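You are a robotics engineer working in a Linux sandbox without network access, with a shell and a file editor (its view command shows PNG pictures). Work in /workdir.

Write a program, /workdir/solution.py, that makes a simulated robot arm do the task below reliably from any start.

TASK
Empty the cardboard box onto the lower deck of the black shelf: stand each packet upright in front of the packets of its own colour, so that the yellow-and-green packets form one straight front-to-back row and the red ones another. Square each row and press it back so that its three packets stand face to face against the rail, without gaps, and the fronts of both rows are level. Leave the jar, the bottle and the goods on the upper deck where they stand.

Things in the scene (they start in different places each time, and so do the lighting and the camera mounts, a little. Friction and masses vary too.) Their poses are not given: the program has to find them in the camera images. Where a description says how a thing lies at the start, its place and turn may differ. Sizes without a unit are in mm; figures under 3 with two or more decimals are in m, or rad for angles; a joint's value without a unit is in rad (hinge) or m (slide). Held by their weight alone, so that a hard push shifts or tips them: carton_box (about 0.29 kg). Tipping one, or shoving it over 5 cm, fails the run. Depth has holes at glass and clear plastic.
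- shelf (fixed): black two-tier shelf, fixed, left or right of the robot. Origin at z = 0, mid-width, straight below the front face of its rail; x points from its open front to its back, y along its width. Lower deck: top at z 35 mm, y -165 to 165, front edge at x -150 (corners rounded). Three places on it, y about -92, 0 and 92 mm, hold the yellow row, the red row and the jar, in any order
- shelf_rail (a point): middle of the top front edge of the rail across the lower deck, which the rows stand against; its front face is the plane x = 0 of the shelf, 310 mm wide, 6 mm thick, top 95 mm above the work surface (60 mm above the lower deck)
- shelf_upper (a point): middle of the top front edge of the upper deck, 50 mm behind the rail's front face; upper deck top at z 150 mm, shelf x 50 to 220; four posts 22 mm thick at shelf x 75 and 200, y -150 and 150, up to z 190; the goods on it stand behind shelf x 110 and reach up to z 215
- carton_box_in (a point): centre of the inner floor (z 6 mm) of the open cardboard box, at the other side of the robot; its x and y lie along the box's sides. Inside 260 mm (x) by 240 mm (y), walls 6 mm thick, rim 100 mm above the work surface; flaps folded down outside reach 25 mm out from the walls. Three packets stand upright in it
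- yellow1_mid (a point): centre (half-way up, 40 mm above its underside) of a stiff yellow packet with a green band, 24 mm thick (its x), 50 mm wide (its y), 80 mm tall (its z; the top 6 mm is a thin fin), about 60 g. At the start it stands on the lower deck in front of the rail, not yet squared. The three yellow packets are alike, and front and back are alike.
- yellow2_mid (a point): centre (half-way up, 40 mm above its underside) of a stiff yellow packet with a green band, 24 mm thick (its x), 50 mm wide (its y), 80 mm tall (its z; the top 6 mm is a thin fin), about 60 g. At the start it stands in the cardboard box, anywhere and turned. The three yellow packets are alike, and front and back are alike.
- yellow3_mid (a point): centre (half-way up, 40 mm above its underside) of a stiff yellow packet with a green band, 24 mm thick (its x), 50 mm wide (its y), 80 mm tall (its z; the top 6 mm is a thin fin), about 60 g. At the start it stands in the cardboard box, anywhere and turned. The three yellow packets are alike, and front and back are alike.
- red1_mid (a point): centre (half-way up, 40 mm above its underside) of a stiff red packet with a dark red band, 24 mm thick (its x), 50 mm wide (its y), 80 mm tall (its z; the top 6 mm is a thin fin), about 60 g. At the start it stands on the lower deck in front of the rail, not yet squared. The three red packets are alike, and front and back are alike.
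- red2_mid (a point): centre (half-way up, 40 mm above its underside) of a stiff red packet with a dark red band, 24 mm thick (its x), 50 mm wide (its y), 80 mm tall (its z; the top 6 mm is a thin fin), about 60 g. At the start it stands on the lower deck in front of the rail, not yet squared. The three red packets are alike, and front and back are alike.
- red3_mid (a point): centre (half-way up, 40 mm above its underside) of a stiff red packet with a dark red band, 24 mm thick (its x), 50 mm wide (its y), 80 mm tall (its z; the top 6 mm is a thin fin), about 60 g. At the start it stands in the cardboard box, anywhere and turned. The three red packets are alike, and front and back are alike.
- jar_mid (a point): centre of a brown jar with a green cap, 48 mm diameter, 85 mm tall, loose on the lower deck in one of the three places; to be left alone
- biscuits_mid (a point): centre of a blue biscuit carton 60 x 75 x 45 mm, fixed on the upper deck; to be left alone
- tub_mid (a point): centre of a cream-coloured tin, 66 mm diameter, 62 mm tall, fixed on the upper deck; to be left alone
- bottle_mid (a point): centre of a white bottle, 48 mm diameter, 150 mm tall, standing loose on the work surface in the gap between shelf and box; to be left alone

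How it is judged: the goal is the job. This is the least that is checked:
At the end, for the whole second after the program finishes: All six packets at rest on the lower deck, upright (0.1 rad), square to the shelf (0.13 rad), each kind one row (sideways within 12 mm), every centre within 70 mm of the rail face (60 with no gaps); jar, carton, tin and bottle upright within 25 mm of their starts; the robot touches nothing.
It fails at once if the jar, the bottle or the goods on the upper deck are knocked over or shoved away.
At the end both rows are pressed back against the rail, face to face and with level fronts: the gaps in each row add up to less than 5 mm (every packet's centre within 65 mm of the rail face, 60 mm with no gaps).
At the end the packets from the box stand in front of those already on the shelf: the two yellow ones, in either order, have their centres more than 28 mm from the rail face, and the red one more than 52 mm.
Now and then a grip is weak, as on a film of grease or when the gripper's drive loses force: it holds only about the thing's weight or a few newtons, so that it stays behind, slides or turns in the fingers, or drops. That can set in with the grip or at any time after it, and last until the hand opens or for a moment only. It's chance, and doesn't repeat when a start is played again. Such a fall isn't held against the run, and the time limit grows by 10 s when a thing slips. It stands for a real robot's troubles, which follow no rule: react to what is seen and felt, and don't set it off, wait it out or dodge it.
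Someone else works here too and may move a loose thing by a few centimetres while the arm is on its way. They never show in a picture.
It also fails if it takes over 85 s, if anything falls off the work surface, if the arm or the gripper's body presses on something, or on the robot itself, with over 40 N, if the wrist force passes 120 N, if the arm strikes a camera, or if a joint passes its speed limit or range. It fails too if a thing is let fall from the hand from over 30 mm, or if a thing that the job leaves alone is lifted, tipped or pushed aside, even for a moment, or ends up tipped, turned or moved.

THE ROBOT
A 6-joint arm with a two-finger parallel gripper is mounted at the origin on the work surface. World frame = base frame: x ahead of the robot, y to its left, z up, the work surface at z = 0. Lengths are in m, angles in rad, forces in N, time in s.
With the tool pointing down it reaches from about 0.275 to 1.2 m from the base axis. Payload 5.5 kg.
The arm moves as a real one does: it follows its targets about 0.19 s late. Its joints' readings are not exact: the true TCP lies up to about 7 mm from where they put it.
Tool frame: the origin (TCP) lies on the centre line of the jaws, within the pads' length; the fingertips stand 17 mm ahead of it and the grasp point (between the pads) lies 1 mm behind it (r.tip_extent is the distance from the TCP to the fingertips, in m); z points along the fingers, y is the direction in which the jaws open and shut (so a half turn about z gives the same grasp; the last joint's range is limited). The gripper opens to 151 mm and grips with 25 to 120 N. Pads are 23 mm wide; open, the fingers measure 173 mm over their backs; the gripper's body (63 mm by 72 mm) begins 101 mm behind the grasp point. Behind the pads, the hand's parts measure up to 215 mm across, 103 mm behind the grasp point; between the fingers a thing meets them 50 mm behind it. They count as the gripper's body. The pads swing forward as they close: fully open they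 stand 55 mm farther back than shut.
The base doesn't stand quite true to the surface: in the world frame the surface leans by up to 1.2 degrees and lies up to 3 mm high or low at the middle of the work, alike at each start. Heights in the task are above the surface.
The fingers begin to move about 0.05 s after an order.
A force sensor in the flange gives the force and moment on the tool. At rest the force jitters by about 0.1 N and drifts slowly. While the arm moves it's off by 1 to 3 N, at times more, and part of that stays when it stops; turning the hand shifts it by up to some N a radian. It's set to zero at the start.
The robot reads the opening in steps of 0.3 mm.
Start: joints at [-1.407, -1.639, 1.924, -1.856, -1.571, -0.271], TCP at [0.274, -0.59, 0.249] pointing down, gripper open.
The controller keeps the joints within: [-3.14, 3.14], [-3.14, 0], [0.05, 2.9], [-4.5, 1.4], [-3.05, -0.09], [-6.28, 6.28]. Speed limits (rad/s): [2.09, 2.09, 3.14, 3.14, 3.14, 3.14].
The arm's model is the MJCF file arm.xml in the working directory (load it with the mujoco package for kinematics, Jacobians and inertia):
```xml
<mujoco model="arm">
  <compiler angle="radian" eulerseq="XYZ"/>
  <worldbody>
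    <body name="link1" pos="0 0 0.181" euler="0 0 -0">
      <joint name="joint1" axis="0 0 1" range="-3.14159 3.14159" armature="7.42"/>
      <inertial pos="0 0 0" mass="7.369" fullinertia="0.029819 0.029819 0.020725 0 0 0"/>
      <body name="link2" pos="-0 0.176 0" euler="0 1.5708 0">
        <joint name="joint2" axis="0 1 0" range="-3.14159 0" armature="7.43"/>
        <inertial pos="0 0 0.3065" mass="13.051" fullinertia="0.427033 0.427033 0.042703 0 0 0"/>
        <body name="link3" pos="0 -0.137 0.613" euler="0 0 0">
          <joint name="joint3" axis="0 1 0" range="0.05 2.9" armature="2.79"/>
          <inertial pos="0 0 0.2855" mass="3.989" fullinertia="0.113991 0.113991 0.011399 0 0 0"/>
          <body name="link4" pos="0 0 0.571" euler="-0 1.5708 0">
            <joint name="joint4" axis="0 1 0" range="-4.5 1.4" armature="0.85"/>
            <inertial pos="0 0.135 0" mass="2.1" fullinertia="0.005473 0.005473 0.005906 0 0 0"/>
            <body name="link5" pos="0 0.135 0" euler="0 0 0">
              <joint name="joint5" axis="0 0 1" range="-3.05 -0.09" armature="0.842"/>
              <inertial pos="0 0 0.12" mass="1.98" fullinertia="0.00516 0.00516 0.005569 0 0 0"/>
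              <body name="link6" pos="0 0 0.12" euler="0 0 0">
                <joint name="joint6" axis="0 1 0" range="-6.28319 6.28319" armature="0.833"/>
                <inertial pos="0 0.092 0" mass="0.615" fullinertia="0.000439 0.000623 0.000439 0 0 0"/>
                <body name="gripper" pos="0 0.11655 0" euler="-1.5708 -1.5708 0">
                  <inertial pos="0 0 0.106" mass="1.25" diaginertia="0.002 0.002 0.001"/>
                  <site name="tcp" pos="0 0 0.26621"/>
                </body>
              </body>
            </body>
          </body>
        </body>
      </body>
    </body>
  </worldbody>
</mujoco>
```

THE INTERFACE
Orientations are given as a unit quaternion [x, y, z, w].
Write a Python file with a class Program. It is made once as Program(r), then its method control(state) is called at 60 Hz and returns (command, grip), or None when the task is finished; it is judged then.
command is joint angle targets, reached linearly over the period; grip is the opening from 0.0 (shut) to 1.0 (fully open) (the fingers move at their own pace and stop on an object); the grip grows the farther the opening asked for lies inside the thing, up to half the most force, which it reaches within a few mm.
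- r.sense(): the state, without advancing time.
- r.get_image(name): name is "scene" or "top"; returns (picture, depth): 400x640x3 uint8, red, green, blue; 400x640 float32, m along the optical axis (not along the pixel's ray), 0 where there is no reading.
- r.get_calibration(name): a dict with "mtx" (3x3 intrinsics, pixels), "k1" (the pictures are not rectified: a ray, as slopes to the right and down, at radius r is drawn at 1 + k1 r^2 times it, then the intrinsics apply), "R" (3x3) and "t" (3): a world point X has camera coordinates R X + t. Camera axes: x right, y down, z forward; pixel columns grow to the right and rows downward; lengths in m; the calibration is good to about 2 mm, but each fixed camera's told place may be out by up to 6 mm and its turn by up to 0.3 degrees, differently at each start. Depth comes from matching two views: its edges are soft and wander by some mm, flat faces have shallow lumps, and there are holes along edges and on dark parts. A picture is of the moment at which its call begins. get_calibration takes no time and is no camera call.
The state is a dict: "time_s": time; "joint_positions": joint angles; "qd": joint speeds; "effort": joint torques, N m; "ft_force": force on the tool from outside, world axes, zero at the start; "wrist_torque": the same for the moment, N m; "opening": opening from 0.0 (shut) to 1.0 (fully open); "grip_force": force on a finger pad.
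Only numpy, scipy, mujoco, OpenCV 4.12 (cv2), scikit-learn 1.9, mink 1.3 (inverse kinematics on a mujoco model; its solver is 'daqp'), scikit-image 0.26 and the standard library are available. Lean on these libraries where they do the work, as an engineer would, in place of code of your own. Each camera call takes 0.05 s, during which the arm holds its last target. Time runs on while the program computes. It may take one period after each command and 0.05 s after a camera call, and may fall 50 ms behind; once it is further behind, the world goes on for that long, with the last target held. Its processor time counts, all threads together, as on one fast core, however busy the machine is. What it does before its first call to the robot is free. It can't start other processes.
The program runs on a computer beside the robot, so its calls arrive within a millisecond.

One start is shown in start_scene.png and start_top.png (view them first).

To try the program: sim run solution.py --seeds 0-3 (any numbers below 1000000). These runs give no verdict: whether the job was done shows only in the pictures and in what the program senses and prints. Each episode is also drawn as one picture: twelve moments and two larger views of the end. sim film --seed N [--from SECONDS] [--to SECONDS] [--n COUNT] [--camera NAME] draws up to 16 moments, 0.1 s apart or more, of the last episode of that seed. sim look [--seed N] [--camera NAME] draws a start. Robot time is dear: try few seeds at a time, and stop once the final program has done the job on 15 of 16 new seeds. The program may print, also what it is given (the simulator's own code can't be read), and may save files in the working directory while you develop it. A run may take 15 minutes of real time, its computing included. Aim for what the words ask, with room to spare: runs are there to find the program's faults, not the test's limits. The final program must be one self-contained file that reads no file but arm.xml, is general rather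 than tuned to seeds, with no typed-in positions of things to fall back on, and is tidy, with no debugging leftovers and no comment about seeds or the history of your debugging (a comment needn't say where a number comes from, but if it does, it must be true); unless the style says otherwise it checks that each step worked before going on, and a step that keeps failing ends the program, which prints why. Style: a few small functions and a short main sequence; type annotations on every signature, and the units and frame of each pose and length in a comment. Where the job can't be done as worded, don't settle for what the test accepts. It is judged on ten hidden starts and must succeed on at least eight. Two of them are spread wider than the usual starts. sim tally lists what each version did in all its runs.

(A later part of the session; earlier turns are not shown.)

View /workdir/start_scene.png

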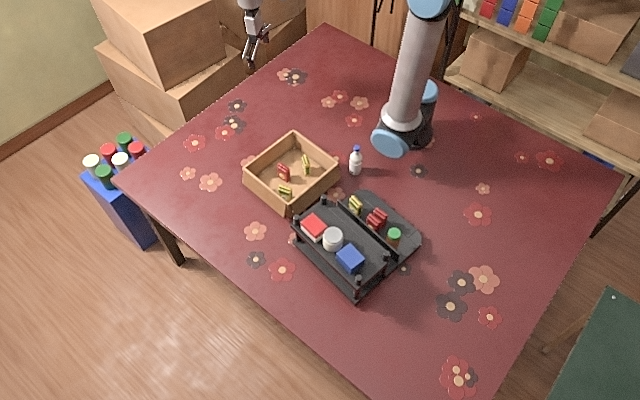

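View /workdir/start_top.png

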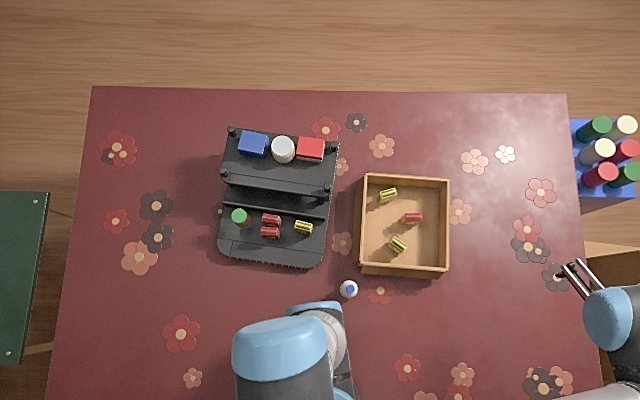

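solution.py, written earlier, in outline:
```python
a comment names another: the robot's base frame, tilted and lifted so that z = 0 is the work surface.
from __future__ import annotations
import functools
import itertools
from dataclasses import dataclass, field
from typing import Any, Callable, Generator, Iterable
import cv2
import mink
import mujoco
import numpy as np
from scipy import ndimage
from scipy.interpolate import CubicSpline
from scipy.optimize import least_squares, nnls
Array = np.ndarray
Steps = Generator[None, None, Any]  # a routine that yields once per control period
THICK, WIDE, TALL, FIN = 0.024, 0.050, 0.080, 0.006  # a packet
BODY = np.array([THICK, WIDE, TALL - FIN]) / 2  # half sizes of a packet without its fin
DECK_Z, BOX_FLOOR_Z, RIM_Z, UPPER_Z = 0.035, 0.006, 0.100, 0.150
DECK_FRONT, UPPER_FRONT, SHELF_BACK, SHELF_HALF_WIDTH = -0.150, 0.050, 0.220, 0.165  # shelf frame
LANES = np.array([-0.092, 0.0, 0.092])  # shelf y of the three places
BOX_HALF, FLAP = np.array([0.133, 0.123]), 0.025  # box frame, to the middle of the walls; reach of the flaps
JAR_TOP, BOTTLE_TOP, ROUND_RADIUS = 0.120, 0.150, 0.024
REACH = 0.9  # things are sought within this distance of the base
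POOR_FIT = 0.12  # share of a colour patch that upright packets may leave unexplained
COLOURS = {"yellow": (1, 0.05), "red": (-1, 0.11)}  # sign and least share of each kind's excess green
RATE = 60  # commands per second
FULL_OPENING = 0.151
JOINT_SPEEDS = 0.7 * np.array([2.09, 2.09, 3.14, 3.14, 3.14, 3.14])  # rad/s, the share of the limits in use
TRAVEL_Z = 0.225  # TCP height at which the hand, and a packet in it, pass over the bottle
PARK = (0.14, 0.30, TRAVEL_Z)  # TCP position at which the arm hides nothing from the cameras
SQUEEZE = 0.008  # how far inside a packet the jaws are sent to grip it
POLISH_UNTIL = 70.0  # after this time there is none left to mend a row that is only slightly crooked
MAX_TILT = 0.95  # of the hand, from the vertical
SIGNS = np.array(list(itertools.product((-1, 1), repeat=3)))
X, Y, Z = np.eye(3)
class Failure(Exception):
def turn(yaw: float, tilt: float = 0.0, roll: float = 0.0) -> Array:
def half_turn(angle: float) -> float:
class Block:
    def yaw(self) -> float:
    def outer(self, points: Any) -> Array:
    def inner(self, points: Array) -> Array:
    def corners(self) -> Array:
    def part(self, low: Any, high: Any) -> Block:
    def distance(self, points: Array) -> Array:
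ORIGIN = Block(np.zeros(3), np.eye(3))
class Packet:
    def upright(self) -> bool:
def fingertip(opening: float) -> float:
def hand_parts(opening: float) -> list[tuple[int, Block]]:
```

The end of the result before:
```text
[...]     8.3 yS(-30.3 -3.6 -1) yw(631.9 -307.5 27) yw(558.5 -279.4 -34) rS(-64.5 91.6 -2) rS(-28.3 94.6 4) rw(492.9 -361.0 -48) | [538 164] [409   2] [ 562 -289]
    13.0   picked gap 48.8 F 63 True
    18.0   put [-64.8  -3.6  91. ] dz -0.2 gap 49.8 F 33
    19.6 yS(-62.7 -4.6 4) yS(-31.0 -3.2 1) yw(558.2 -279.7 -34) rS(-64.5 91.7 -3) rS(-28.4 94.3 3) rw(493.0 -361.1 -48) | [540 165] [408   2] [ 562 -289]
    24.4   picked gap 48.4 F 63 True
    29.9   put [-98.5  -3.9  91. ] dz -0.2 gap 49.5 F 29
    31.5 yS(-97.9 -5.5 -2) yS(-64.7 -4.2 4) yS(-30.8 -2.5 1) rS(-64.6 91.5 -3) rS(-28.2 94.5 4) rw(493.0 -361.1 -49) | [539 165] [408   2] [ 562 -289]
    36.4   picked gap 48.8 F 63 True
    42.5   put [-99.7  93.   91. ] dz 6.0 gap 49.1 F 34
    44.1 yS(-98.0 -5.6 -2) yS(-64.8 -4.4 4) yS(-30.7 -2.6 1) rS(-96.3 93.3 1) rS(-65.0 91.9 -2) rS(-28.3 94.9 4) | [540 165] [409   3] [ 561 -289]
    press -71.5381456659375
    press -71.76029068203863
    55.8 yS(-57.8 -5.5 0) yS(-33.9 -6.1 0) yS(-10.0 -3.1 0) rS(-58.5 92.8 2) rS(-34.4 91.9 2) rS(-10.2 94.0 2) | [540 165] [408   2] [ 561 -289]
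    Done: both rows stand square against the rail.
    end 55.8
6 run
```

```bash
cd /workdir; sim film --seed 9 --from 47 --to 50.2 --n 8; cat > ve.py <<'E'
import pickle,sys
from solution import *
T=[]
for i in sys.argv[1:]:
    d=pickle.load(open(f'data/r{i}.pkl','rb'));sh=Block(*d['shelf']);t=[]
    for n in ('top','scene'):
        c=Camera(d['cal'][n]);c.frame=Block(*d['frames'][n]);im=[p for p in d['pics'] if p[1]==n and p[2]=='look'][-1][3][0]
        x,y=np.meshgrid(np.arange(30,-110,-.5),np.arange(160,-160,-.5),indexing='ij')
        uv=c.project(sh.outer(np.dstack([x,y,x*0+109])/1e3)).astype('f4');a=cv2.remap(im[...,::-1].copy(),uv[...,0],uv[...,1],cv2.INTER_CUBIC)
        if n=='top':
            for k in(0,24,48,72): a[60+2*k,::6]=(255,255,0)
        t.append(a)
    cv2.putText(t[0],i,(5,20),0,.7,(255,255,255));T.append(t[0] if len(sys.argv)>7 else np.hstack(t))
if len(sys.argv)>7:
    while len(T)%3:T.append(T[0]*0)
    T=[np.hstack(T[k:k+3]) for k in range(0,len(T),3)]
cv2.imwrite('v.png',np.vstack(T))
E
python ve.py 568 872 502 133
```

View /workdir/v.png

View /workdir/pics/part_0_9.png

```text
picture: /workdir/pics/part_1_9.png
```

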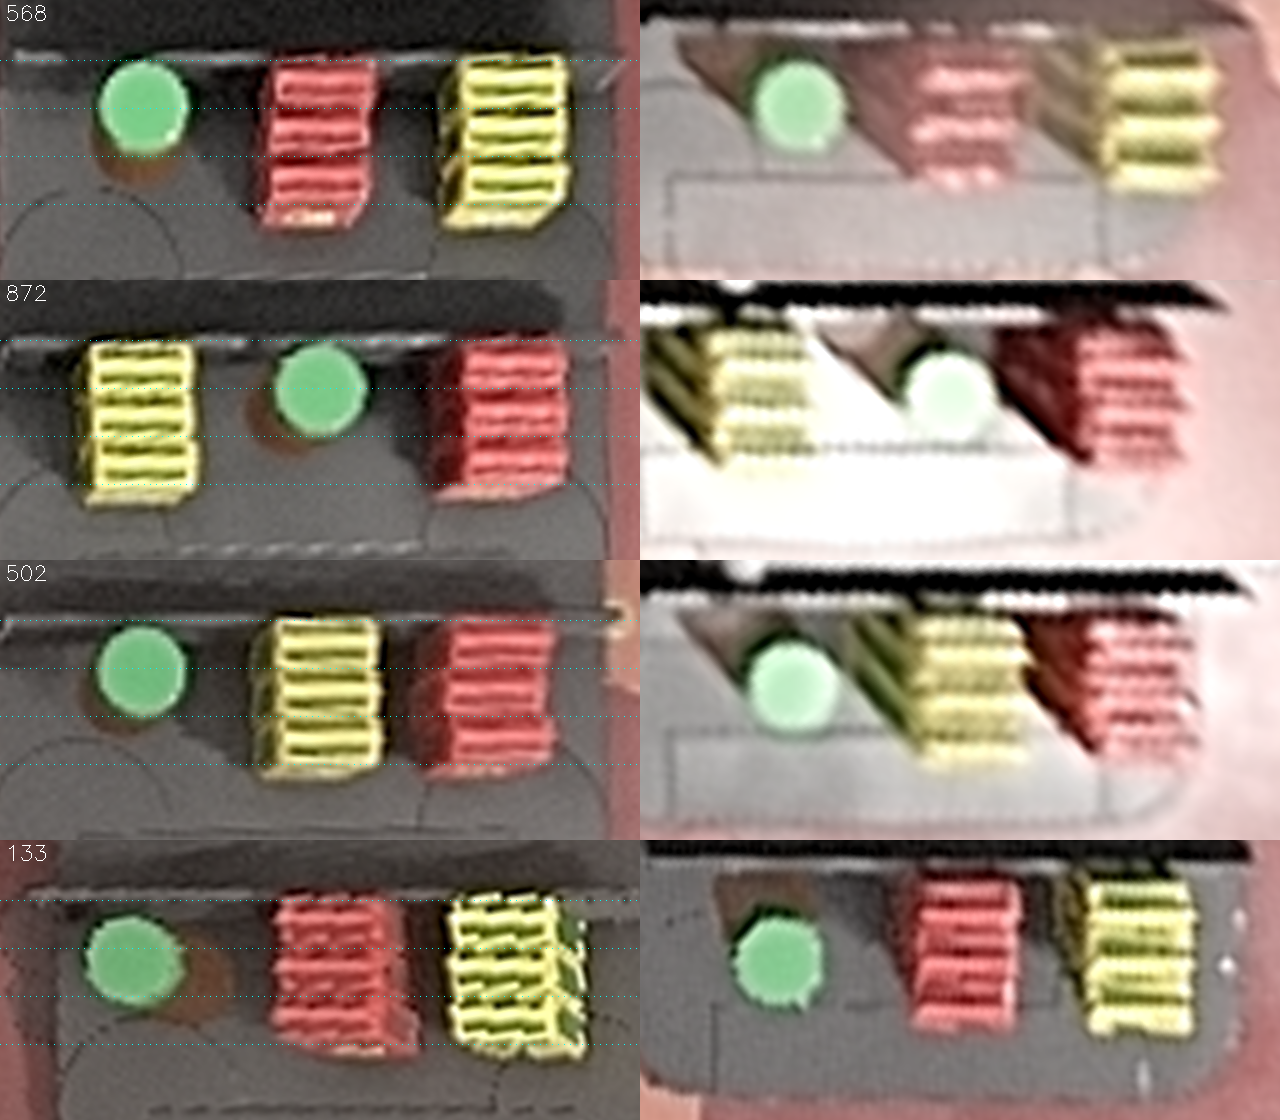

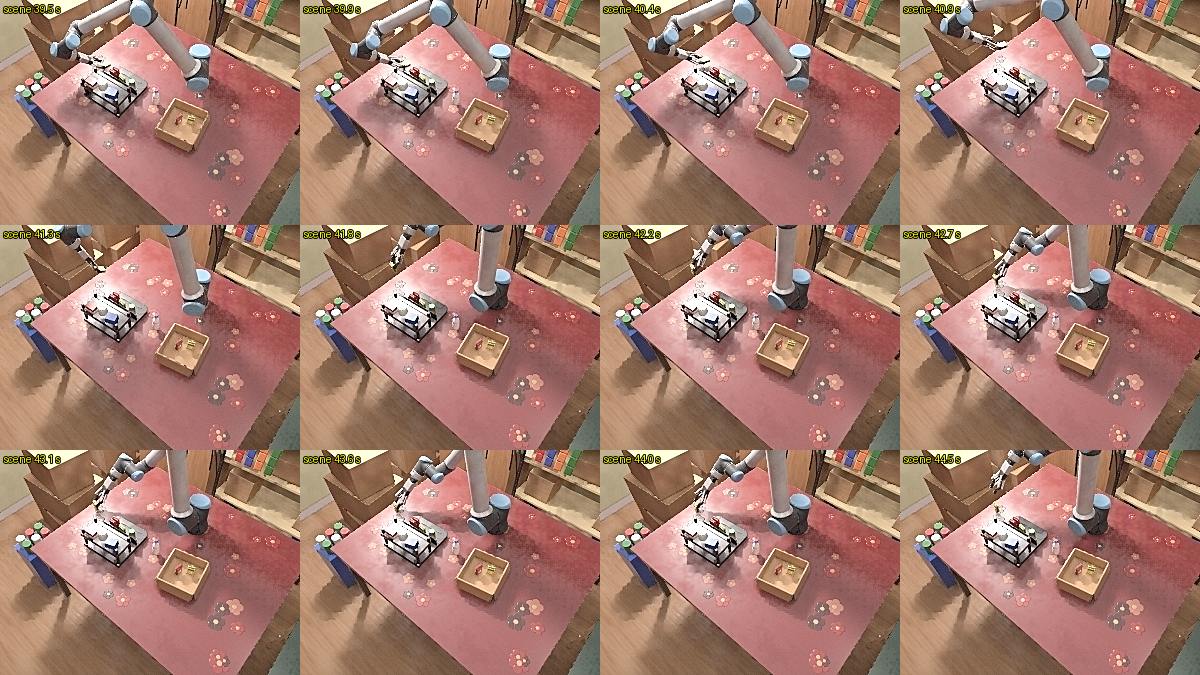

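View /workdir/pics/part_1_9.png

```bash
cd /workdir; cat part2.py
```

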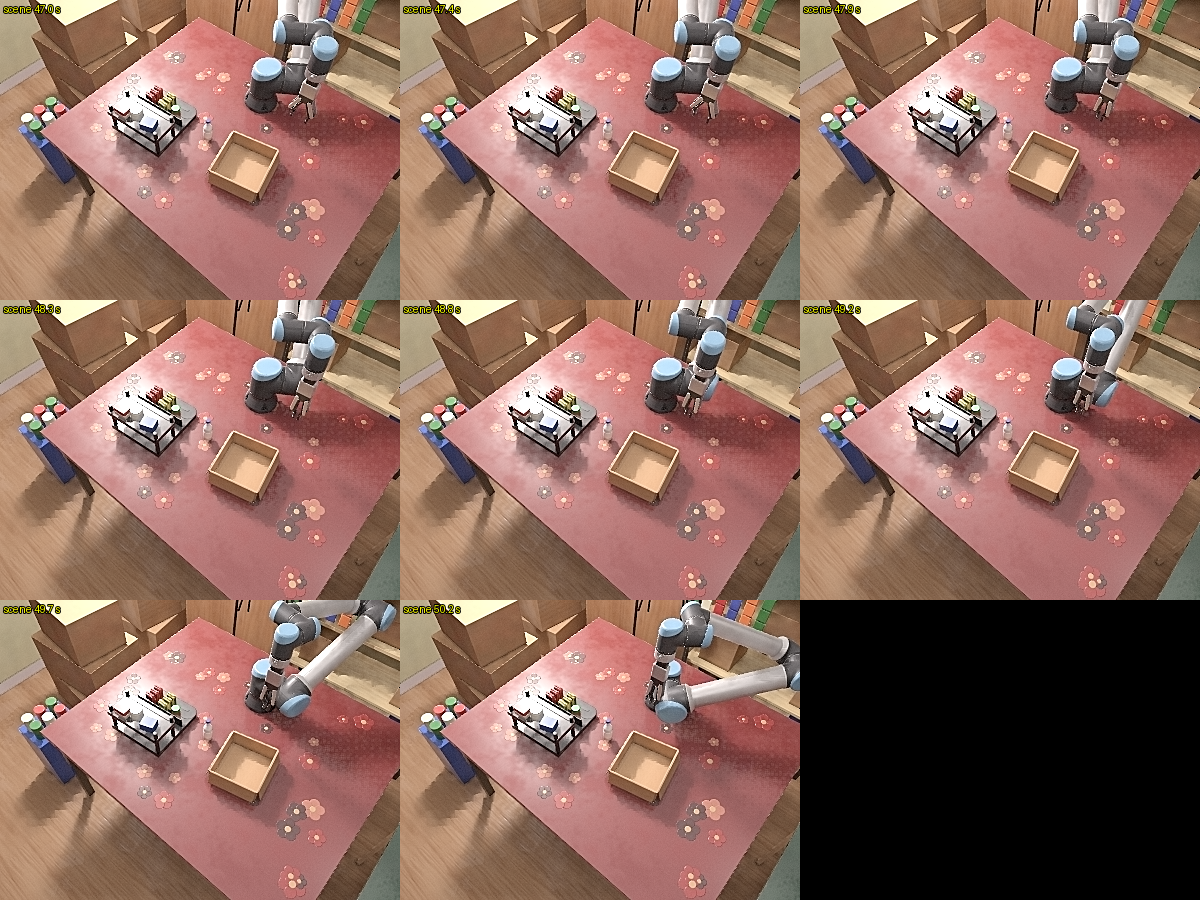

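```text


def bare_spots(view: View) -> Array:
    """Points of the work surface, in easy reach and in full view, clear of other things and of its edge."""
    height = view.points[..., 2]
    bare = (cv2.blur(np.float32(height > 0.015), (41, 41)) < 0.005) & (cv2.blur(np.float32(height < -0.03), (75, 75)) < 0.005)
    spots = view.points[::10, ::10][bare[::10, ::10]] * (1, 1, 0)
    return spots[(spots[:, 0] > 0.28) & (np.abs(np.linalg.norm(spots, axis=1) - 0.6) < 0.23)]


def changed_pixels(before: View, after: View, spot: Array, radius: float) -> int:
    """How many pixels within `radius` of `spot` have changed in both colour and height, other than by the hand."""
    shades = [cv2.blur(view.green, (3, 3)) / (view.rgb.sum(-1) + 30) for view in (before, after)]
    rise = after.points[..., 2] - before.points[..., 2]
    gone = (rise < -0.012) & (np.linalg.norm(before.points[..., :2] - spot[:2], axis=-1) < radius)
    come = (rise > 0.012) & (np.linalg.norm(after.points[..., :2] - spot[:2], axis=-1) < radius)
    come &= (after.points[..., 2] < 0.125) & ((shades[1] > 0.05) | (shades[1] < np.minimum(shades[0], -0.1)))
    changed = (gone | come) & (np.abs(shades[1] - shades[0]) > 0.07)
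    return sum(int(blob.sum()) for blob in blobs(changed, 6, 2))


@dataclass
class Scene:
    """What one look shows. `lanes` holds the shelf y of each colour's place."""
    shelf: Block
    box: Block
    rounds: list[Block]  # the jar and the bottle
    packets: list[Packet]
    lanes: dict[str, float]
    bare: Array  # points of the work surface with nothing close by

    def row(self, colour: str) -> list[Packet]:
        """The packets that stand in their own place on the shelf, from the rail forwards."""
        def belongs(packet: Packet) -> bool:
            x, y, _ = self.shelf.inner(packet.body.centre)
            return (packet.colour == colour and packet.upright and DECK_FRONT < x < 0
                    and abs(y - self.lanes[colour]) < 0.018 and abs(half_turn(packet.body.yaw - self.shelf.yaw)) < 0.45)
        return sorted(filter(belongs, self.packets), key=lambda packet: -self.shelf.inner(packet.body.centre)[0])

    def strays(self) -> list[Packet]:
        return [packet for packet in self.packets if not any(packet is other for other in self.row(packet.colour))]

    def row_poses(self, colour: str) -> Array:
        """(x, y, yaw) of each packet of a row, in the shelf frame."""
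        return np.array([np.r_[self.shelf.inner(packet.body.centre)[:2], half_turn(packet.body.yaw - self.shelf.yaw)]
                         for packet in self.row(colour)]).reshape(-1, 3)

    def row_front(self, colour: str) -> tuple[float, float]:
        """Shelf x of a row's foremost corner and shelf y of its centre line."""
        corners = [self.shelf.inner(packet.body.corners()) for packet in self.row(colour)]
        if not corners:
            return 0.0, self.lanes[colour]
        return np.vstack(corners)[:, 0].min(), np.vstack(corners)[:, 1].mean()

    def obstacles(self, without: Packet | None = None) -> list[Block]:
        side = SHELF_HALF_WIDTH
        blocks = [self.shelf.part((DECK_FRONT, -side, 0), (SHELF_BACK, side, DECK_Z)),
                  self.shelf.part((0, -0.155, 0), (0.006, 0.155, 0.095)),
                  self.shelf.part((UPPER_FRONT, -side, 0), (SHELF_BACK, side, 0.190)),
                  self.shelf.part((0.110, -side, 0), (SHELF_BACK, side, 0.215))]
        x, y = BOX_HALF
        for sign, (out, top) in itertools.product((-1, 1), ((0.003, RIM_Z), (0.016, 0.085), (0.003 + FLAP, 0.070))):
            blocks += [self.box.part((sign * (x - 0.003), -y, 0), (sign * (x + out), y, top)),
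                       self.box.part((-x, sign * (y - 0.003), 0), (x, sign * (y + out), top))]
        return blocks + self.rounds + [packet.body for packet in self.packets if packet is not without]


# ---------------------------------------------------------------- planning
# A hand pose is (x, y, z, yaw, tilt): the TCP, the turn about the vertical, and the lean of the hand
# from pointing down. The jaws always open level, along the turned y axis, and the lean is about it.

def tool_frame(pose: Array) -> Block:
    return Block(pose[:3], turn(*pose[3:]) * (1, -1, -1))


def tips_at(point: Array, yaw: float, tilt: float, opening: float) -> Array:
    """The hand pose that has `point` midway between the fingertips."""
    return np.r_[point + fingertip(opening) * turn(yaw, tilt)[:, 2], yaw, tilt]


def swapped(pose: Array, half_turns: int) -> Array:
    """The same hand pose after some half turns about the tool axis; an odd number swaps the fingers."""
    return np.r_[pose[:3], pose[3] + half_turns * np.pi, pose[4] * (-1.0)**half_turns]


def raised(pose: Array, height: float) -> Array:
    return np.r_[pose[:2], height, pose[3:]]


@functools.cache
def hand_points(opening: float) -> Array:
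    """Points along the edges of the gripper and of the wrist behind it, in the tool frame."""
    parts = [part for _, part in hand_parts(opening)] + [ORIGIN.part((-0.05, -0.05, -0.44), (0.05, 0.05, -0.22))]
    edges = [(c[i], c[i + 1]) for c in (part.corners() for part in parts) for i in range(0, 8, 2)]
    return np.vstack([np.linspace(a, b, int(np.linalg.norm(a - b) / 0.008) + 2) for a, b in edges])


def clearance(pose: Array, opening: float, obstacles: list[Block]) -> float:
    """The hand's least distance from the obstacles; -1 if the arm cannot take the pose."""
    tool = tool_frame(pose)
    points = tool.outer(hand_points(opening))
    if points[:, 2].min() < 0.001 or not 0.29 < np.linalg.norm(tool.outer(-0.383 * Z)[:2]) < 1.1:
        return -1.0
    near = [block for block in obstacles if block.distance(tool.centre) < 0.08 + 0.3 * abs(pose[4])]
    return min([block.distance(points[points[:, 2] < 0.24]).min() for block in near], default=0.08)


@dataclass
class Grasp:
    packet: Packet
    pose: Array  # hand pose
    width: float  # of the packet between the jaws
    opening: float  # of the jaws on the way in
    lean: float  # of the packet from upright, about the same axis as the hand's tilt
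    room: float = 0.0  # clearance on the way in

    @property
    def stands(self) -> bool:
        """Whether the hand can tilt far enough to stand the packet up."""
        return abs(self.pose[4] - self.lean) <= MAX_TILT

    def put(self, spot: Array, yaw: float, lean: float) -> Array:
        """The hand pose that rests the packet on `spot` with this yaw, upright (lean 0) or lying."""
        change = turn(yaw, lean) @ turn(self.pose[3], self.lean).T
        centre = spot + Z * (np.abs((change @ self.packet.body.axes)[2]) @ BODY)
        return np.r_[centre + change @ (self.pose[:3] - self.packet.body.centre), yaw, self.pose[4] + lean - self.lean]


def grasps(packet: Packet) -> Iterable[tuple[float, Grasp]]:
    """Ways to grip a packet, each with its cost in m of clearance."""
    body = packet.body
    floor = body.corners()[:, 2].min()
    for axis, width in ((1, WIDE), (0, THICK)):
        if abs(body.axes[2, axis]) > 0.3:
            continue
        yaw = np.arctan2(-body.axes[0, axis], body.axes[1, axis])
        if body.axes[:, 2] @ turn(yaw)[:, 0] < 0:
            yaw += np.pi
        lean = float(np.arccos(np.clip(body.axes[2, 2], -1, 1)))
        tilts = (0.0, 0.25, -0.25) if packet.upright else (0.8, 0.65, 0.35, 0.0, -0.35)
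        heights = (0.006, 0.015) if packet.upright else (0.004, 0.018, -0.016)
        for tilt, along, play in itertools.product(tilts, heights, (0.024, 0.014)):
            tips = body.outer(along * Z)
            if not packet.upright:
                tips[2] = max(tips[2] - 0.008, floor + 0.004 + 0.0115 * abs(np.sin(tilt)))
            grasp = Grasp(packet, tips_at(tips, yaw, tilt, width), width, width + play, lean)
            cost = 0.15 * (0.024 - play) + 0.08 * abs(along - heights[0]) + 0.005 * abs(tilt - tilts[0])
            yield cost + 0.002 * (not grasp.stands) + 0.005 * (packet.upright and width == THICK), grasp


def choose_grasp(scene: Scene) -> Grasp:
    """The best grip on any stray packet; those outside the box go first."""
    def merit(grasp: Grasp, cost: float) -> float:
        boxed = (np.abs(scene.box.inner(grasp.packet.body.centre)[:2]) < BOX_HALF).all()
        return min(grasp.room, 0.008) - cost - 0.008 * boxed

    best, best_merit = None, -1.0
    for packet in scene.strays():
        obstacles = scene.obstacles(packet)
        for cost, grasp in sorted(grasps(packet), key=lambda option: option[0]):
            grasp.room = 1.0
            if merit(grasp, cost) > best_merit:
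                grasp.room = clearance(grasp.pose, grasp.opening, obstacles)
                if grasp.room > 0.001 and merit(grasp, cost) > best_merit:
                    best, best_merit = grasp, merit(grasp, cost)
    if best is None:
        raise Failure("there is no room for the fingers around any packet that is left")
    return best


def row_place(scene: Scene, grasp: Grasp) -> Array | None:
    """The hand pose that stands the packet just in front of its row, or None if it cannot go there yet."""
    front, line = scene.row_front(grasp.packet.colour)
    spot = scene.shelf.outer((max(front - 0.010 - THICK / 2, DECK_FRONT + 0.016), line, DECK_Z))
    pose = grasp.put(spot, scene.shelf.yaw + np.pi * (grasp.pose[4] > 0), 0.0)  # any lean is away from the rail
    loose = scene.rounds + [packet.body for packet in scene.strays() if packet is not grasp.packet]
    column = spot + np.outer((0.01, 0.04), Z)
    free = clearance(pose, WIDE + 0.014, loose) > 0.002 and all(block.distance(column).min() > 0.028 for block in loose)
    return pose if free and grasp.packet.upright and grasp.width == WIDE else None


def table_place(scene: Scene, grasp: Grasp) -> Array:
    """The hand pose that rests the packet on the nearest bare spot with room for the next grip."""
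    obstacles = scene.obstacles(grasp.packet)
    lean = 0.0 if grasp.stands else np.pi / 2
    for spot in sorted(scene.bare, key=lambda spot: np.linalg.norm(spot - grasp.pose[:3])):
        for yaw in grasp.pose[3] + np.array([0, 1, -1, 2, -2, 3, -3, 4]) * np.pi / 4:
            pose = grasp.put(spot, yaw, lean)
            follow = tips_at(spot + 0.012 * Z, yaw, lean / 2, WIDE)
            if all(clearance(p, WIDE + 0.024, obstacles) > 0.015 for p in (pose, follow)):
                return pose
    raise Failure("there is no bare spot on which to set a packet down")


def curve(start: Array, via: Array, goal: Array, count: int) -> Array:
    """Points along the arc from start to goal that bends towards `via`."""
    u = np.linspace(0, 1, count)[:, None]
    return (1 - u)**2 * start + 2 * u * (1 - u) * via + u**2 * goal


def detour(scene: Scene, start: Array, goal: Array) -> Array:
    """The `via` pose of a short arc that keeps a load away from the things it could fall on."""
    fragile = scene.rounds + [packet.body for colour in COLOURS for packet in scene.row(colour)]
    fragile.append(scene.shelf.part((0, -SHELF_HALF_WIDTH, 0), (SHELF_BACK, SHELF_HALF_WIDTH, 0.2)))

    def cost(via: Array) -> float:
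        path = curve(start, via, goal, 25)[:, :3] * (1, 1, 0) + 0.06 * Z
        crowding = sum(np.maximum(0.075 - block.distance(path), 0).mean() * (4 if k < len(scene.rounds) else 1)
                       for k, block in enumerate(fragile))
        cramped = np.maximum(0.32 - np.linalg.norm(path[:, :2], axis=1), 0).max()
        return np.linalg.norm(np.diff(path, axis=0), axis=1).sum() + 15 * crowding + 20 * cramped

    shifts = itertools.product(np.linspace(-0.4, 0.3, 15), np.linspace(-0.15, 0.15, 5))
    return min(((start + goal) / 2 + np.r_[shift, 0, 0, 0] for shift in shifts), key=cost)


# ---------------------------------------------------------------- the arm

class Arm:
    """Moves the hand between poses. `joints` and `opening` are the current orders."""

    def __init__(self, kinematics: mink.Configuration, state: dict[str, Any], surface: Block) -> None:
        self.kinematics, self.state = kinematics, state
        self.surface = surface  # the surface frame, in the base frame
        self.task = mink.FrameTask("tcp", "site", position_cost=1.0, orientation_cost=0.5)
        self.joints, self.opening = np.array(state["joint_positions"]), FULL_OPENING
        tool = self.tool(self.joints)
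        self.pose = np.r_[tool.centre, tool.yaw + np.pi * np.round(-tool.yaw / np.pi), 0.0]

    @property
    def gap(self) -> float:
        """The measured opening."""
        return self.state["opening"] * FULL_OPENING

    def tool(self, joints: Array | None = None) -> Block:
        """The tool frame at these joint angles, or at the measured ones."""
        self.kinematics.update(self.state["joint_positions"] if joints is None else joints)
        tcp = self.kinematics.get_transform_frame_to_world("tcp", "site")
        return Block(self.surface.inner(tcp.translation()), self.surface.axes.T @ tcp.rotation().as_matrix())

    def solve(self, pose: Array, joints: Array) -> Array:
        """Joint angles for a hand pose, starting from those of a pose close by."""
        tool = tool_frame(pose)
        rotation = mink.SO3.from_matrix(self.surface.axes @ tool.axes)
        self.task.set_target(mink.SE3.from_rotation_and_translation(rotation, self.surface.outer(tool.centre)))
        self.kinematics.update(joints)
        for _ in range(15):
            step = mink.solve_ik(self.kinematics, [self.task], 1.0, "daqp", damping=1e-8)
            self.kinematics.integrate_inplace(step, 1.0)
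            if np.abs(self.task.compute_error(self.kinematics)).max() < 2e-5:
                return self.kinematics.q.copy()
        raise Failure(f"the arm cannot reach the pose {pose.round(3)}")

    def nearest(self, pose: Array, either_way: bool = True) -> Array:
        """The same pose, or with `either_way` the same with the fingers swapped, that needs least turning."""
        options = [swapped(pose, k) for k in range(-6, 7, 1 if either_way else 2)]
        return min((o for o in options if abs(o[3]) < 4.0), key=lambda option: abs(option[3] - self.pose[3]))

    def move(self, goal: Array, speed: float = 0.8, accel: float = 2.5, via: Array | None = None,
             stop: Callable[[], bool] = bool) -> Steps:
        """Send the hand to a pose, at most this fast (m/s, m/s2). Returns False if `stop` fired on the way."""
        via = (self.pose + goal) / 2 if via is None else via
        poses = curve(self.pose, via, goal, 4 + int(np.linalg.norm((goal - self.pose) * (25, 25, 25, 3, 6))))
        knots = np.linspace(0, 1, len(poses))
        path = CubicSpline(knots, list(itertools.accumulate(poses[1:], lambda q, p: self.solve(p, q), initial=self.joints)))
        u = np.linspace(0, 1, 50)
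        share, rate = (1 - np.cos(np.pi * u)) / 2, np.pi / 2 * np.sin(np.pi * u)
        length = np.linalg.norm(np.diff(poses[:, :3], axis=0), axis=1).sum()
        duration = max(0.15, 1.57 * length / speed, np.sqrt(4.93 * length / accel),
                       (np.abs(path(share, 1)) * rate[:, None] / JOINT_SPEEDS).max())
< truncated lines 271-301 >
...   """Cut a contact short by ordering the hand `jerk` back, then rest it `rest` back. Returns the TCP at contact."""
        contact = self.tool().centre
        for back, periods in ((jerk, 5), (rest, 1)):
            self.pose = np.r_[contact - back * direction, self.pose[3:]]
            self.joints = self.solve(self.pose, self.joints)
            for _ in range(periods):
                yield
        return contact

    def probe(self, goal: Array, speed: float, force: float = 8.0, rest: float = 0.002) -> Steps:
        """Move straight to a pose unless something is in the way. Returns the TCP at contact, or None."""
        direction = (goal - self.pose)[:3] / np.linalg.norm((goal - self.pose)[:3])
        touched = self.pushed(direction, force)
        if (yield from self.move(goal, speed, 1.0, stop=touched)) and (yield from self.arrive(0.001, touched)):
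            return None
        return (yield from self.recoil(direction, 0.010, rest))

    def creep(self, direction: Array, distance: float, force: float, rest: float = 0.002) -> Steps:
        """Feel along `direction` at 9 mm/s for a contact. Returns the TCP at contact, or None."""
        touched, step = self.pushed(direction, force), 0.009 / RATE
        for _ in range(int(distance / step)):
            if touched():
                return (yield from self.recoil(direction, 0.005, rest))
            self.pose = self.pose + np.r_[step * direction, 0, 0]
            self.joints = self.solve(self.pose, self.joints)
            yield
        return None

    def jaws(self, opening: float) -> Steps:
        """Order an opening and wait until the fingers have reached it or stopped on something."""
        self.opening, gaps = opening, []
        while len(gaps) < 2 * RATE and abs(self.gap - opening) > 0.001 and (len(gaps) < 12 or np.ptp(gaps[-6:]) > 0.0004):
            gaps.append(self.gap)
            yield

    def rise(self, height: float = TRAVEL_Z) -> Steps:
        """Move straight up to at least this TCP height."""
        if self.pose[2] < height - 0.001:
            yield from self.move(raised(self.pose, height))


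# ---------------------------------------------------------------- the job

class Program:
    def __init__(self, r: Any) -> None:
        kinematics = mink.Configuration(mujoco.MjModel.from_xml_path("arm.xml"))
        self.robot = r
        self.cameras = {name: Camera(r.get_calibration(name)) for name in ("top", "scene")}
        self.first = {name: r.get_image(name) for name in self.cameras}
        self.arm = Arm(kinematics, r.sense(), self.level_cameras())
        self.shelf: Block
        self.scene: Scene
        self.lanes: dict[str, float] = {}
        self.reference: View  # the scene camera's view at the last look
        self.alarm = np.zeros(3)  # where the scene camera last saw a change
        self.pressed: dict[str, float] = {}  # shelf x at which the front of each row was felt to stop
        self.steps = self.run()

    def control(self, state: dict[str, Any]) -> tuple[Array, float] | None:
        self.arm.state = state
        try:
            next(self.steps)
        except StopIteration:
            return None
        except Failure as failure:
            print(f"Stopped: {failure}.")
            return None
        return self.arm.joints, self.arm.opening / FULL_OPENING

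    def run(self) -> Steps:
        yield from self.calibrate()
        for _ in range(12):
            yield from self.look()
            if self.scene.strays():
                yield from self.transfer(choose_grasp(self.scene))
            elif not (yield from self.tidy()):
                print("Done: both rows stand square against the rail.")
                return
        raise Failure("the packets keep ending up out of place")

    def level_cameras(self) -> Block:
        """Find the lean of the work surface and refer the cameras to it. Returns its frame in the base frame."""
        found = [(camera, *camera.surface(self.first[name][1])) for name, camera in self.cameras.items()]
        slope = np.mean([plane for _, plane, _ in found], axis=0)
        middle = found[0][0].at_height(found[0][2], 0.0).mean(0)
        axes = cv2.Rodrigues(np.array([slope[1], -slope[0], 0.0]))[0]
        surface = Block(middle - axes @ middle, axes)
        for name, camera in self.cameras.items():
            camera.settle(Block(surface.inner(camera.frame.centre), axes.T @ camera.frame.axes), self.first[name][1])
        return surface

    def calibrate(self) -> Steps:
        """Show the hand to the top camera over the box and over the shelf, and shift the camera to agree."""
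        arm, top = self.arm, self.cameras["top"]
        picture, depth = self.first["top"]
        view = top.view(picture, depth)
        shelf = find_shelf(top, view)
        deck, sightings = shelf.outer((DECK_FRONT + 0.028, 0, DECK_Z)), []
        for spot in sorted((find_box(top, view).centre, deck), key=lambda spot: spot[1]):
            arm.opening = 0.075
            yield from arm.swing(np.r_[spot[:2], TRAVEL_Z - 0.015, -np.pi / 2, 0.85])
            yield from arm.arrive(0.001)
            joints = arm.state["joint_positions"]
            sightings.append((joints, spot_hand(top, self.robot.get_image("top")[0], picture, arm.tool(joints), arm.gap)))
            if spot is deck:
                yield from self.feel_height(deck, shelf.yaw)
        tcps = np.array([arm.tool(joints).centre for joints, _ in sightings])
        top.settle(match_hand(top, tcps, np.array([pixel for _, pixel in sightings])), depth)
        self.shelf = find_shelf(top, top.view(picture, depth))

    def feel_height(self, spot: Array, yaw: float) -> Steps:
        """Touch a spot on the lower deck and lift the surface frame to agree."""
        arm = self.arm
        arm.opening, start = 0.0, arm.nearest(tips_at(spot + 0.011 * Z, yaw, 0.0, 0.0))
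        yield from arm.move(raised(start, TRAVEL_Z - 0.03))
        yield from arm.move(start, accel=1.5)
        yield from arm.arrive()
        contact = yield from arm.creep(-Z, 0.026, 2.5)
        if contact is None:
            raise Failure("the fingertips did not meet the lower deck")
        error = contact[2] - fingertip(0.0) - DECK_Z
        arm.surface.centre += error * arm.surface.axes[:, 2]
        arm.pose[2] -= error
        yield from arm.rise()

    def look(self, held: str = "") -> Steps:
        """Draw the arm back beside its base and find everything afresh, but for a packet of colour `held`."""
        arm, top, shelf = self.arm, self.cameras["top"], self.shelf
        yield from arm.swing(np.r_[PARK, arm.pose[3], 0.0])
        yield from arm.arrive(0.03)
        shots = {name: self.robot.get_image(name) for name in self.cameras}
        view, self.reference = (self.cameras[name].view(*shots[name]) for name in ("top", "scene"))
        box, jar = find_box(top, view), find_capped(top, view, 1, JAR_TOP, shelf)
        rounds = list(filter(None, (jar, find_capped(top, view, 2, BOTTLE_TOP, shelf))))
        packets = find_packets(top, view, shelf, box, jar, held)
        for packet in packets:
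            x, y, _ = shelf.inner(packet.body.centre)
            if DECK_FRONT < x < 0 and abs(y) < SHELF_HALF_WIDTH:
                self.lanes.setdefault(packet.colour, LANES[np.abs(LANES - y).argmin()])
        if len(self.lanes) < len(COLOURS):
            raise Failure("the shelf does not show a packet of each colour")
        self.scene = Scene(shelf, box, rounds, packets, self.lanes, bare_spots(view))

    def disturbed(self, spot: Array, radius: float = 0.09) -> bool:
        """Whether the scene camera shows that things near `spot` have moved since the last look.

        An alarm that the next look did not bear out, so that the hand came to the same spot again, is not repeated.
        """
        if np.linalg.norm(spot - self.alarm) < 0.003:
            return False
        n = changed_pixels(self.reference, self.cameras["scene"].view(*self.robot.get_image("scene")), spot, radius)
        if n: print('     changed', n)
        if n < 20:
            return False
        print("Something has been moved; looking again.")
        self.alarm = spot
        return True

    def transfer(self, grasp: Grasp) -> Steps:
        """Take a packet to its row or, if it must be gripped anew first, to a bare spot."""
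        arm = self.arm
        self.pressed.pop(grasp.packet.colour, None)
        pose = arm.nearest(grasp.pose)
        half_turns = round((pose[3] - grasp.pose[3]) / np.pi)

        def lost() -> bool:
            return arm.gap < grasp.width - 0.7 * SQUEEZE

        held = yield from self.pick(pose, grasp.width, grasp.opening)
        while held:
            place = row_place(self.scene, grasp)
            to_row = place is not None
            place = swapped(place if to_row else table_place(self.scene, grasp), half_turns)
            place = arm.nearest(place, either_way=grasp.packet.upright and place[4] == 0)
            held = yield from self.carry(raised(place, TRAVEL_Z) - to_row * np.r_[0.025 * self.shelf.axes[:, 0], 0, 0], lost)
            if held and to_row and self.disturbed(place[:3]):
                yield from self.look(grasp.packet.colour)
                continue
            if not (held and (yield from self.put_down(place, lost))):
                print("The packet slipped out of the fingers; looking for it.")
            break
        yield from arm.jaws(max(grasp.width + 0.014, arm.gap))
        yield from arm.rise()

    def pick(self, pose: Array, width: float, opening: float) -> Steps:
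        """Come down to a hand pose with this opening and grip. Returns whether the packet is between the jaws."""
        arm = self.arm
        arm.opening = opening
        yield from arm.swing(raised(pose, TRAVEL_Z))
        if self.disturbed(pose[:3]):
            return False
        yield from arm.move(raised(pose, pose[2] + 0.045))
        yield from arm.arrive(0.01)
        if self.disturbed(pose[:3]):
            return False
        if (yield from arm.probe(pose, 0.07)) is not None:
            print("A finger landed on something; looking again.")
            return False
        yield from arm.jaws(width - SQUEEZE)
        if abs(arm.gap - width) > SQUEEZE / 2:
            print("The jaws missed the packet; looking again.")
            return False
        return True

    def carry(self, goal: Array, lost: Callable[[], bool]) -> Steps:
        """Lift the packet and take it to a hand pose. Returns whether it is still held."""
        start = raised(self.arm.pose, TRAVEL_Z)
        via = detour(self.scene, start, goal)
        return (yield from self.arm.move(start, accel=1.5, stop=lost)) and (yield from self.arm.move(goal, 0.6, 1.5, via, lost))

    def put_down(self, place: Array, lost: Callable[[], bool]) -> Steps:
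        """Lower the packet until it rests, sooner if it has slid in the fingers. Returns whether it was still held."""
        arm = self.arm
        if not ((yield from arm.move(raised(place, place[2] + 0.038), accel=1.5, stop=lost)) and (yield from arm.arrive(0.008, lost))):
            return False
        if arm.state["grip_force"] > 50:
            arm.opening = arm.gap + 0.0008  # halves the grip, so that an early landing slides the packet, not jams it
        if (yield from arm.probe(raised(place, place[2] + 0.004), 0.06, 5.0, 0.0)) is None:
            yield from arm.creep(-Z, 0.010, 2.0, 0.0)
        return True

    def tidy(self) -> Steps:
        """Straighten and press the rows that need it. Returns whether any did."""
        busy = False
        for colour in sorted(COLOURS, key=self.lanes.get):
            if len(self.scene.row(colour)) < 3:
                raise Failure(f"a {colour} packet is nowhere to be seen")
            x, y, yaw = self.scene.row_poses(colour).T
            slack = 1 if self.arm.state["time_s"] < POLISH_UNTIL else 2
            straight = np.ptp(y) < 0.0045 * slack and np.abs(yaw).max() < 0.11 * slack
            closed = np.ptp(x) < 2 * THICK + 0.005 * slack
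            if straight and closed and x[2] - THICK / 2 > self.pressed.get(colour, np.inf) - 0.005 * slack:
                continue
            busy = True
            if self.disturbed(self.shelf.outer((x[2], y[2], 0)), 0.045):
                break
            if colour in self.pressed and closed and not straight:
                yield from self.straighten(x, y)
            self.pressed[colour] = yield from self.press(*self.scene.row_front(colour))
        yield from self.arm.rise()
        return busy

    def straighten(self, x: Array, y: Array) -> Steps:
        """Line up a closed row, whose packets stand at these shelf x and y, by pinching each pair of neighbours."""
        arm, opening = self.arm, WIDE + np.ptp(y) + 0.016
        joins = self.shelf.outer([(join, (y.min() + y.max()) / 2, DECK_Z + 0.042) for join in (x[:2].mean(), x[1:].mean())])
        pinches = [arm.nearest(tips_at(join, self.shelf.yaw, 0.0, WIDE)) for join in joins]
        arm.opening = opening
        yield from arm.move(raised(pinches[0], TRAVEL_Z - 0.03))
        yield from arm.move(raised(pinches[0], pinches[0][2] + 0.045))
        yield from arm.arrive(0.003)
        for pinch in pinches:
            if (yield from arm.probe(pinch, 0.07)) is not None:
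                break
            yield from arm.jaws(WIDE - 0.002)
            yield from arm.jaws(opening)
        yield from arm.rise(TRAVEL_Z - 0.03)

    def press(self, front: float, line: float) -> Steps:
        """Push a row back from shelf x `front` along shelf y `line`. Returns the x at which its front stopped.

        Both fingertips push, low down so that nothing tips, and the hand leans away to keep its links clear.
        The result is infinite if the row did not stop where a closed one should.
        """
        arm, back = self.arm, self.shelf.axes[:, 0]

        def leading_edge_at(x: float) -> Array:
            return arm.nearest(tips_at(self.shelf.outer((x - 0.011, line, DECK_Z + 0.008)), self.shelf.yaw, -0.25, 0.014))

        arm.opening, start, contact = 0.014, leading_edge_at(front - 0.010), None
        yield from arm.move(raised(start, TRAVEL_Z - 0.03))
        yield from arm.move(raised(start, start[2] + 0.012), accel=1.5)
        yield from arm.arrive(0.006)
        if (yield from arm.probe(start, 0.06)) is None:
            contact = yield from arm.probe(leading_edge_at(-3 * THICK - 0.005), 0.06)
            if contact is None:
                contact = yield from arm.creep(back, 0.015, 6.0)
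            yield from arm.move(arm.pose - np.r_[0.008 * back, 0, 0])
        yield from arm.rise(TRAVEL_Z - 0.03)
        stop = np.inf if contact is None else (contact - leading_edge_at(0.0)[:3]) @ back
        print('press', stop * 1e3)
        if abs(stop + 3 * THICK) < 0.008:
            return stop
        print("The row was not felt to close against the rail.")
        return np.inf
```

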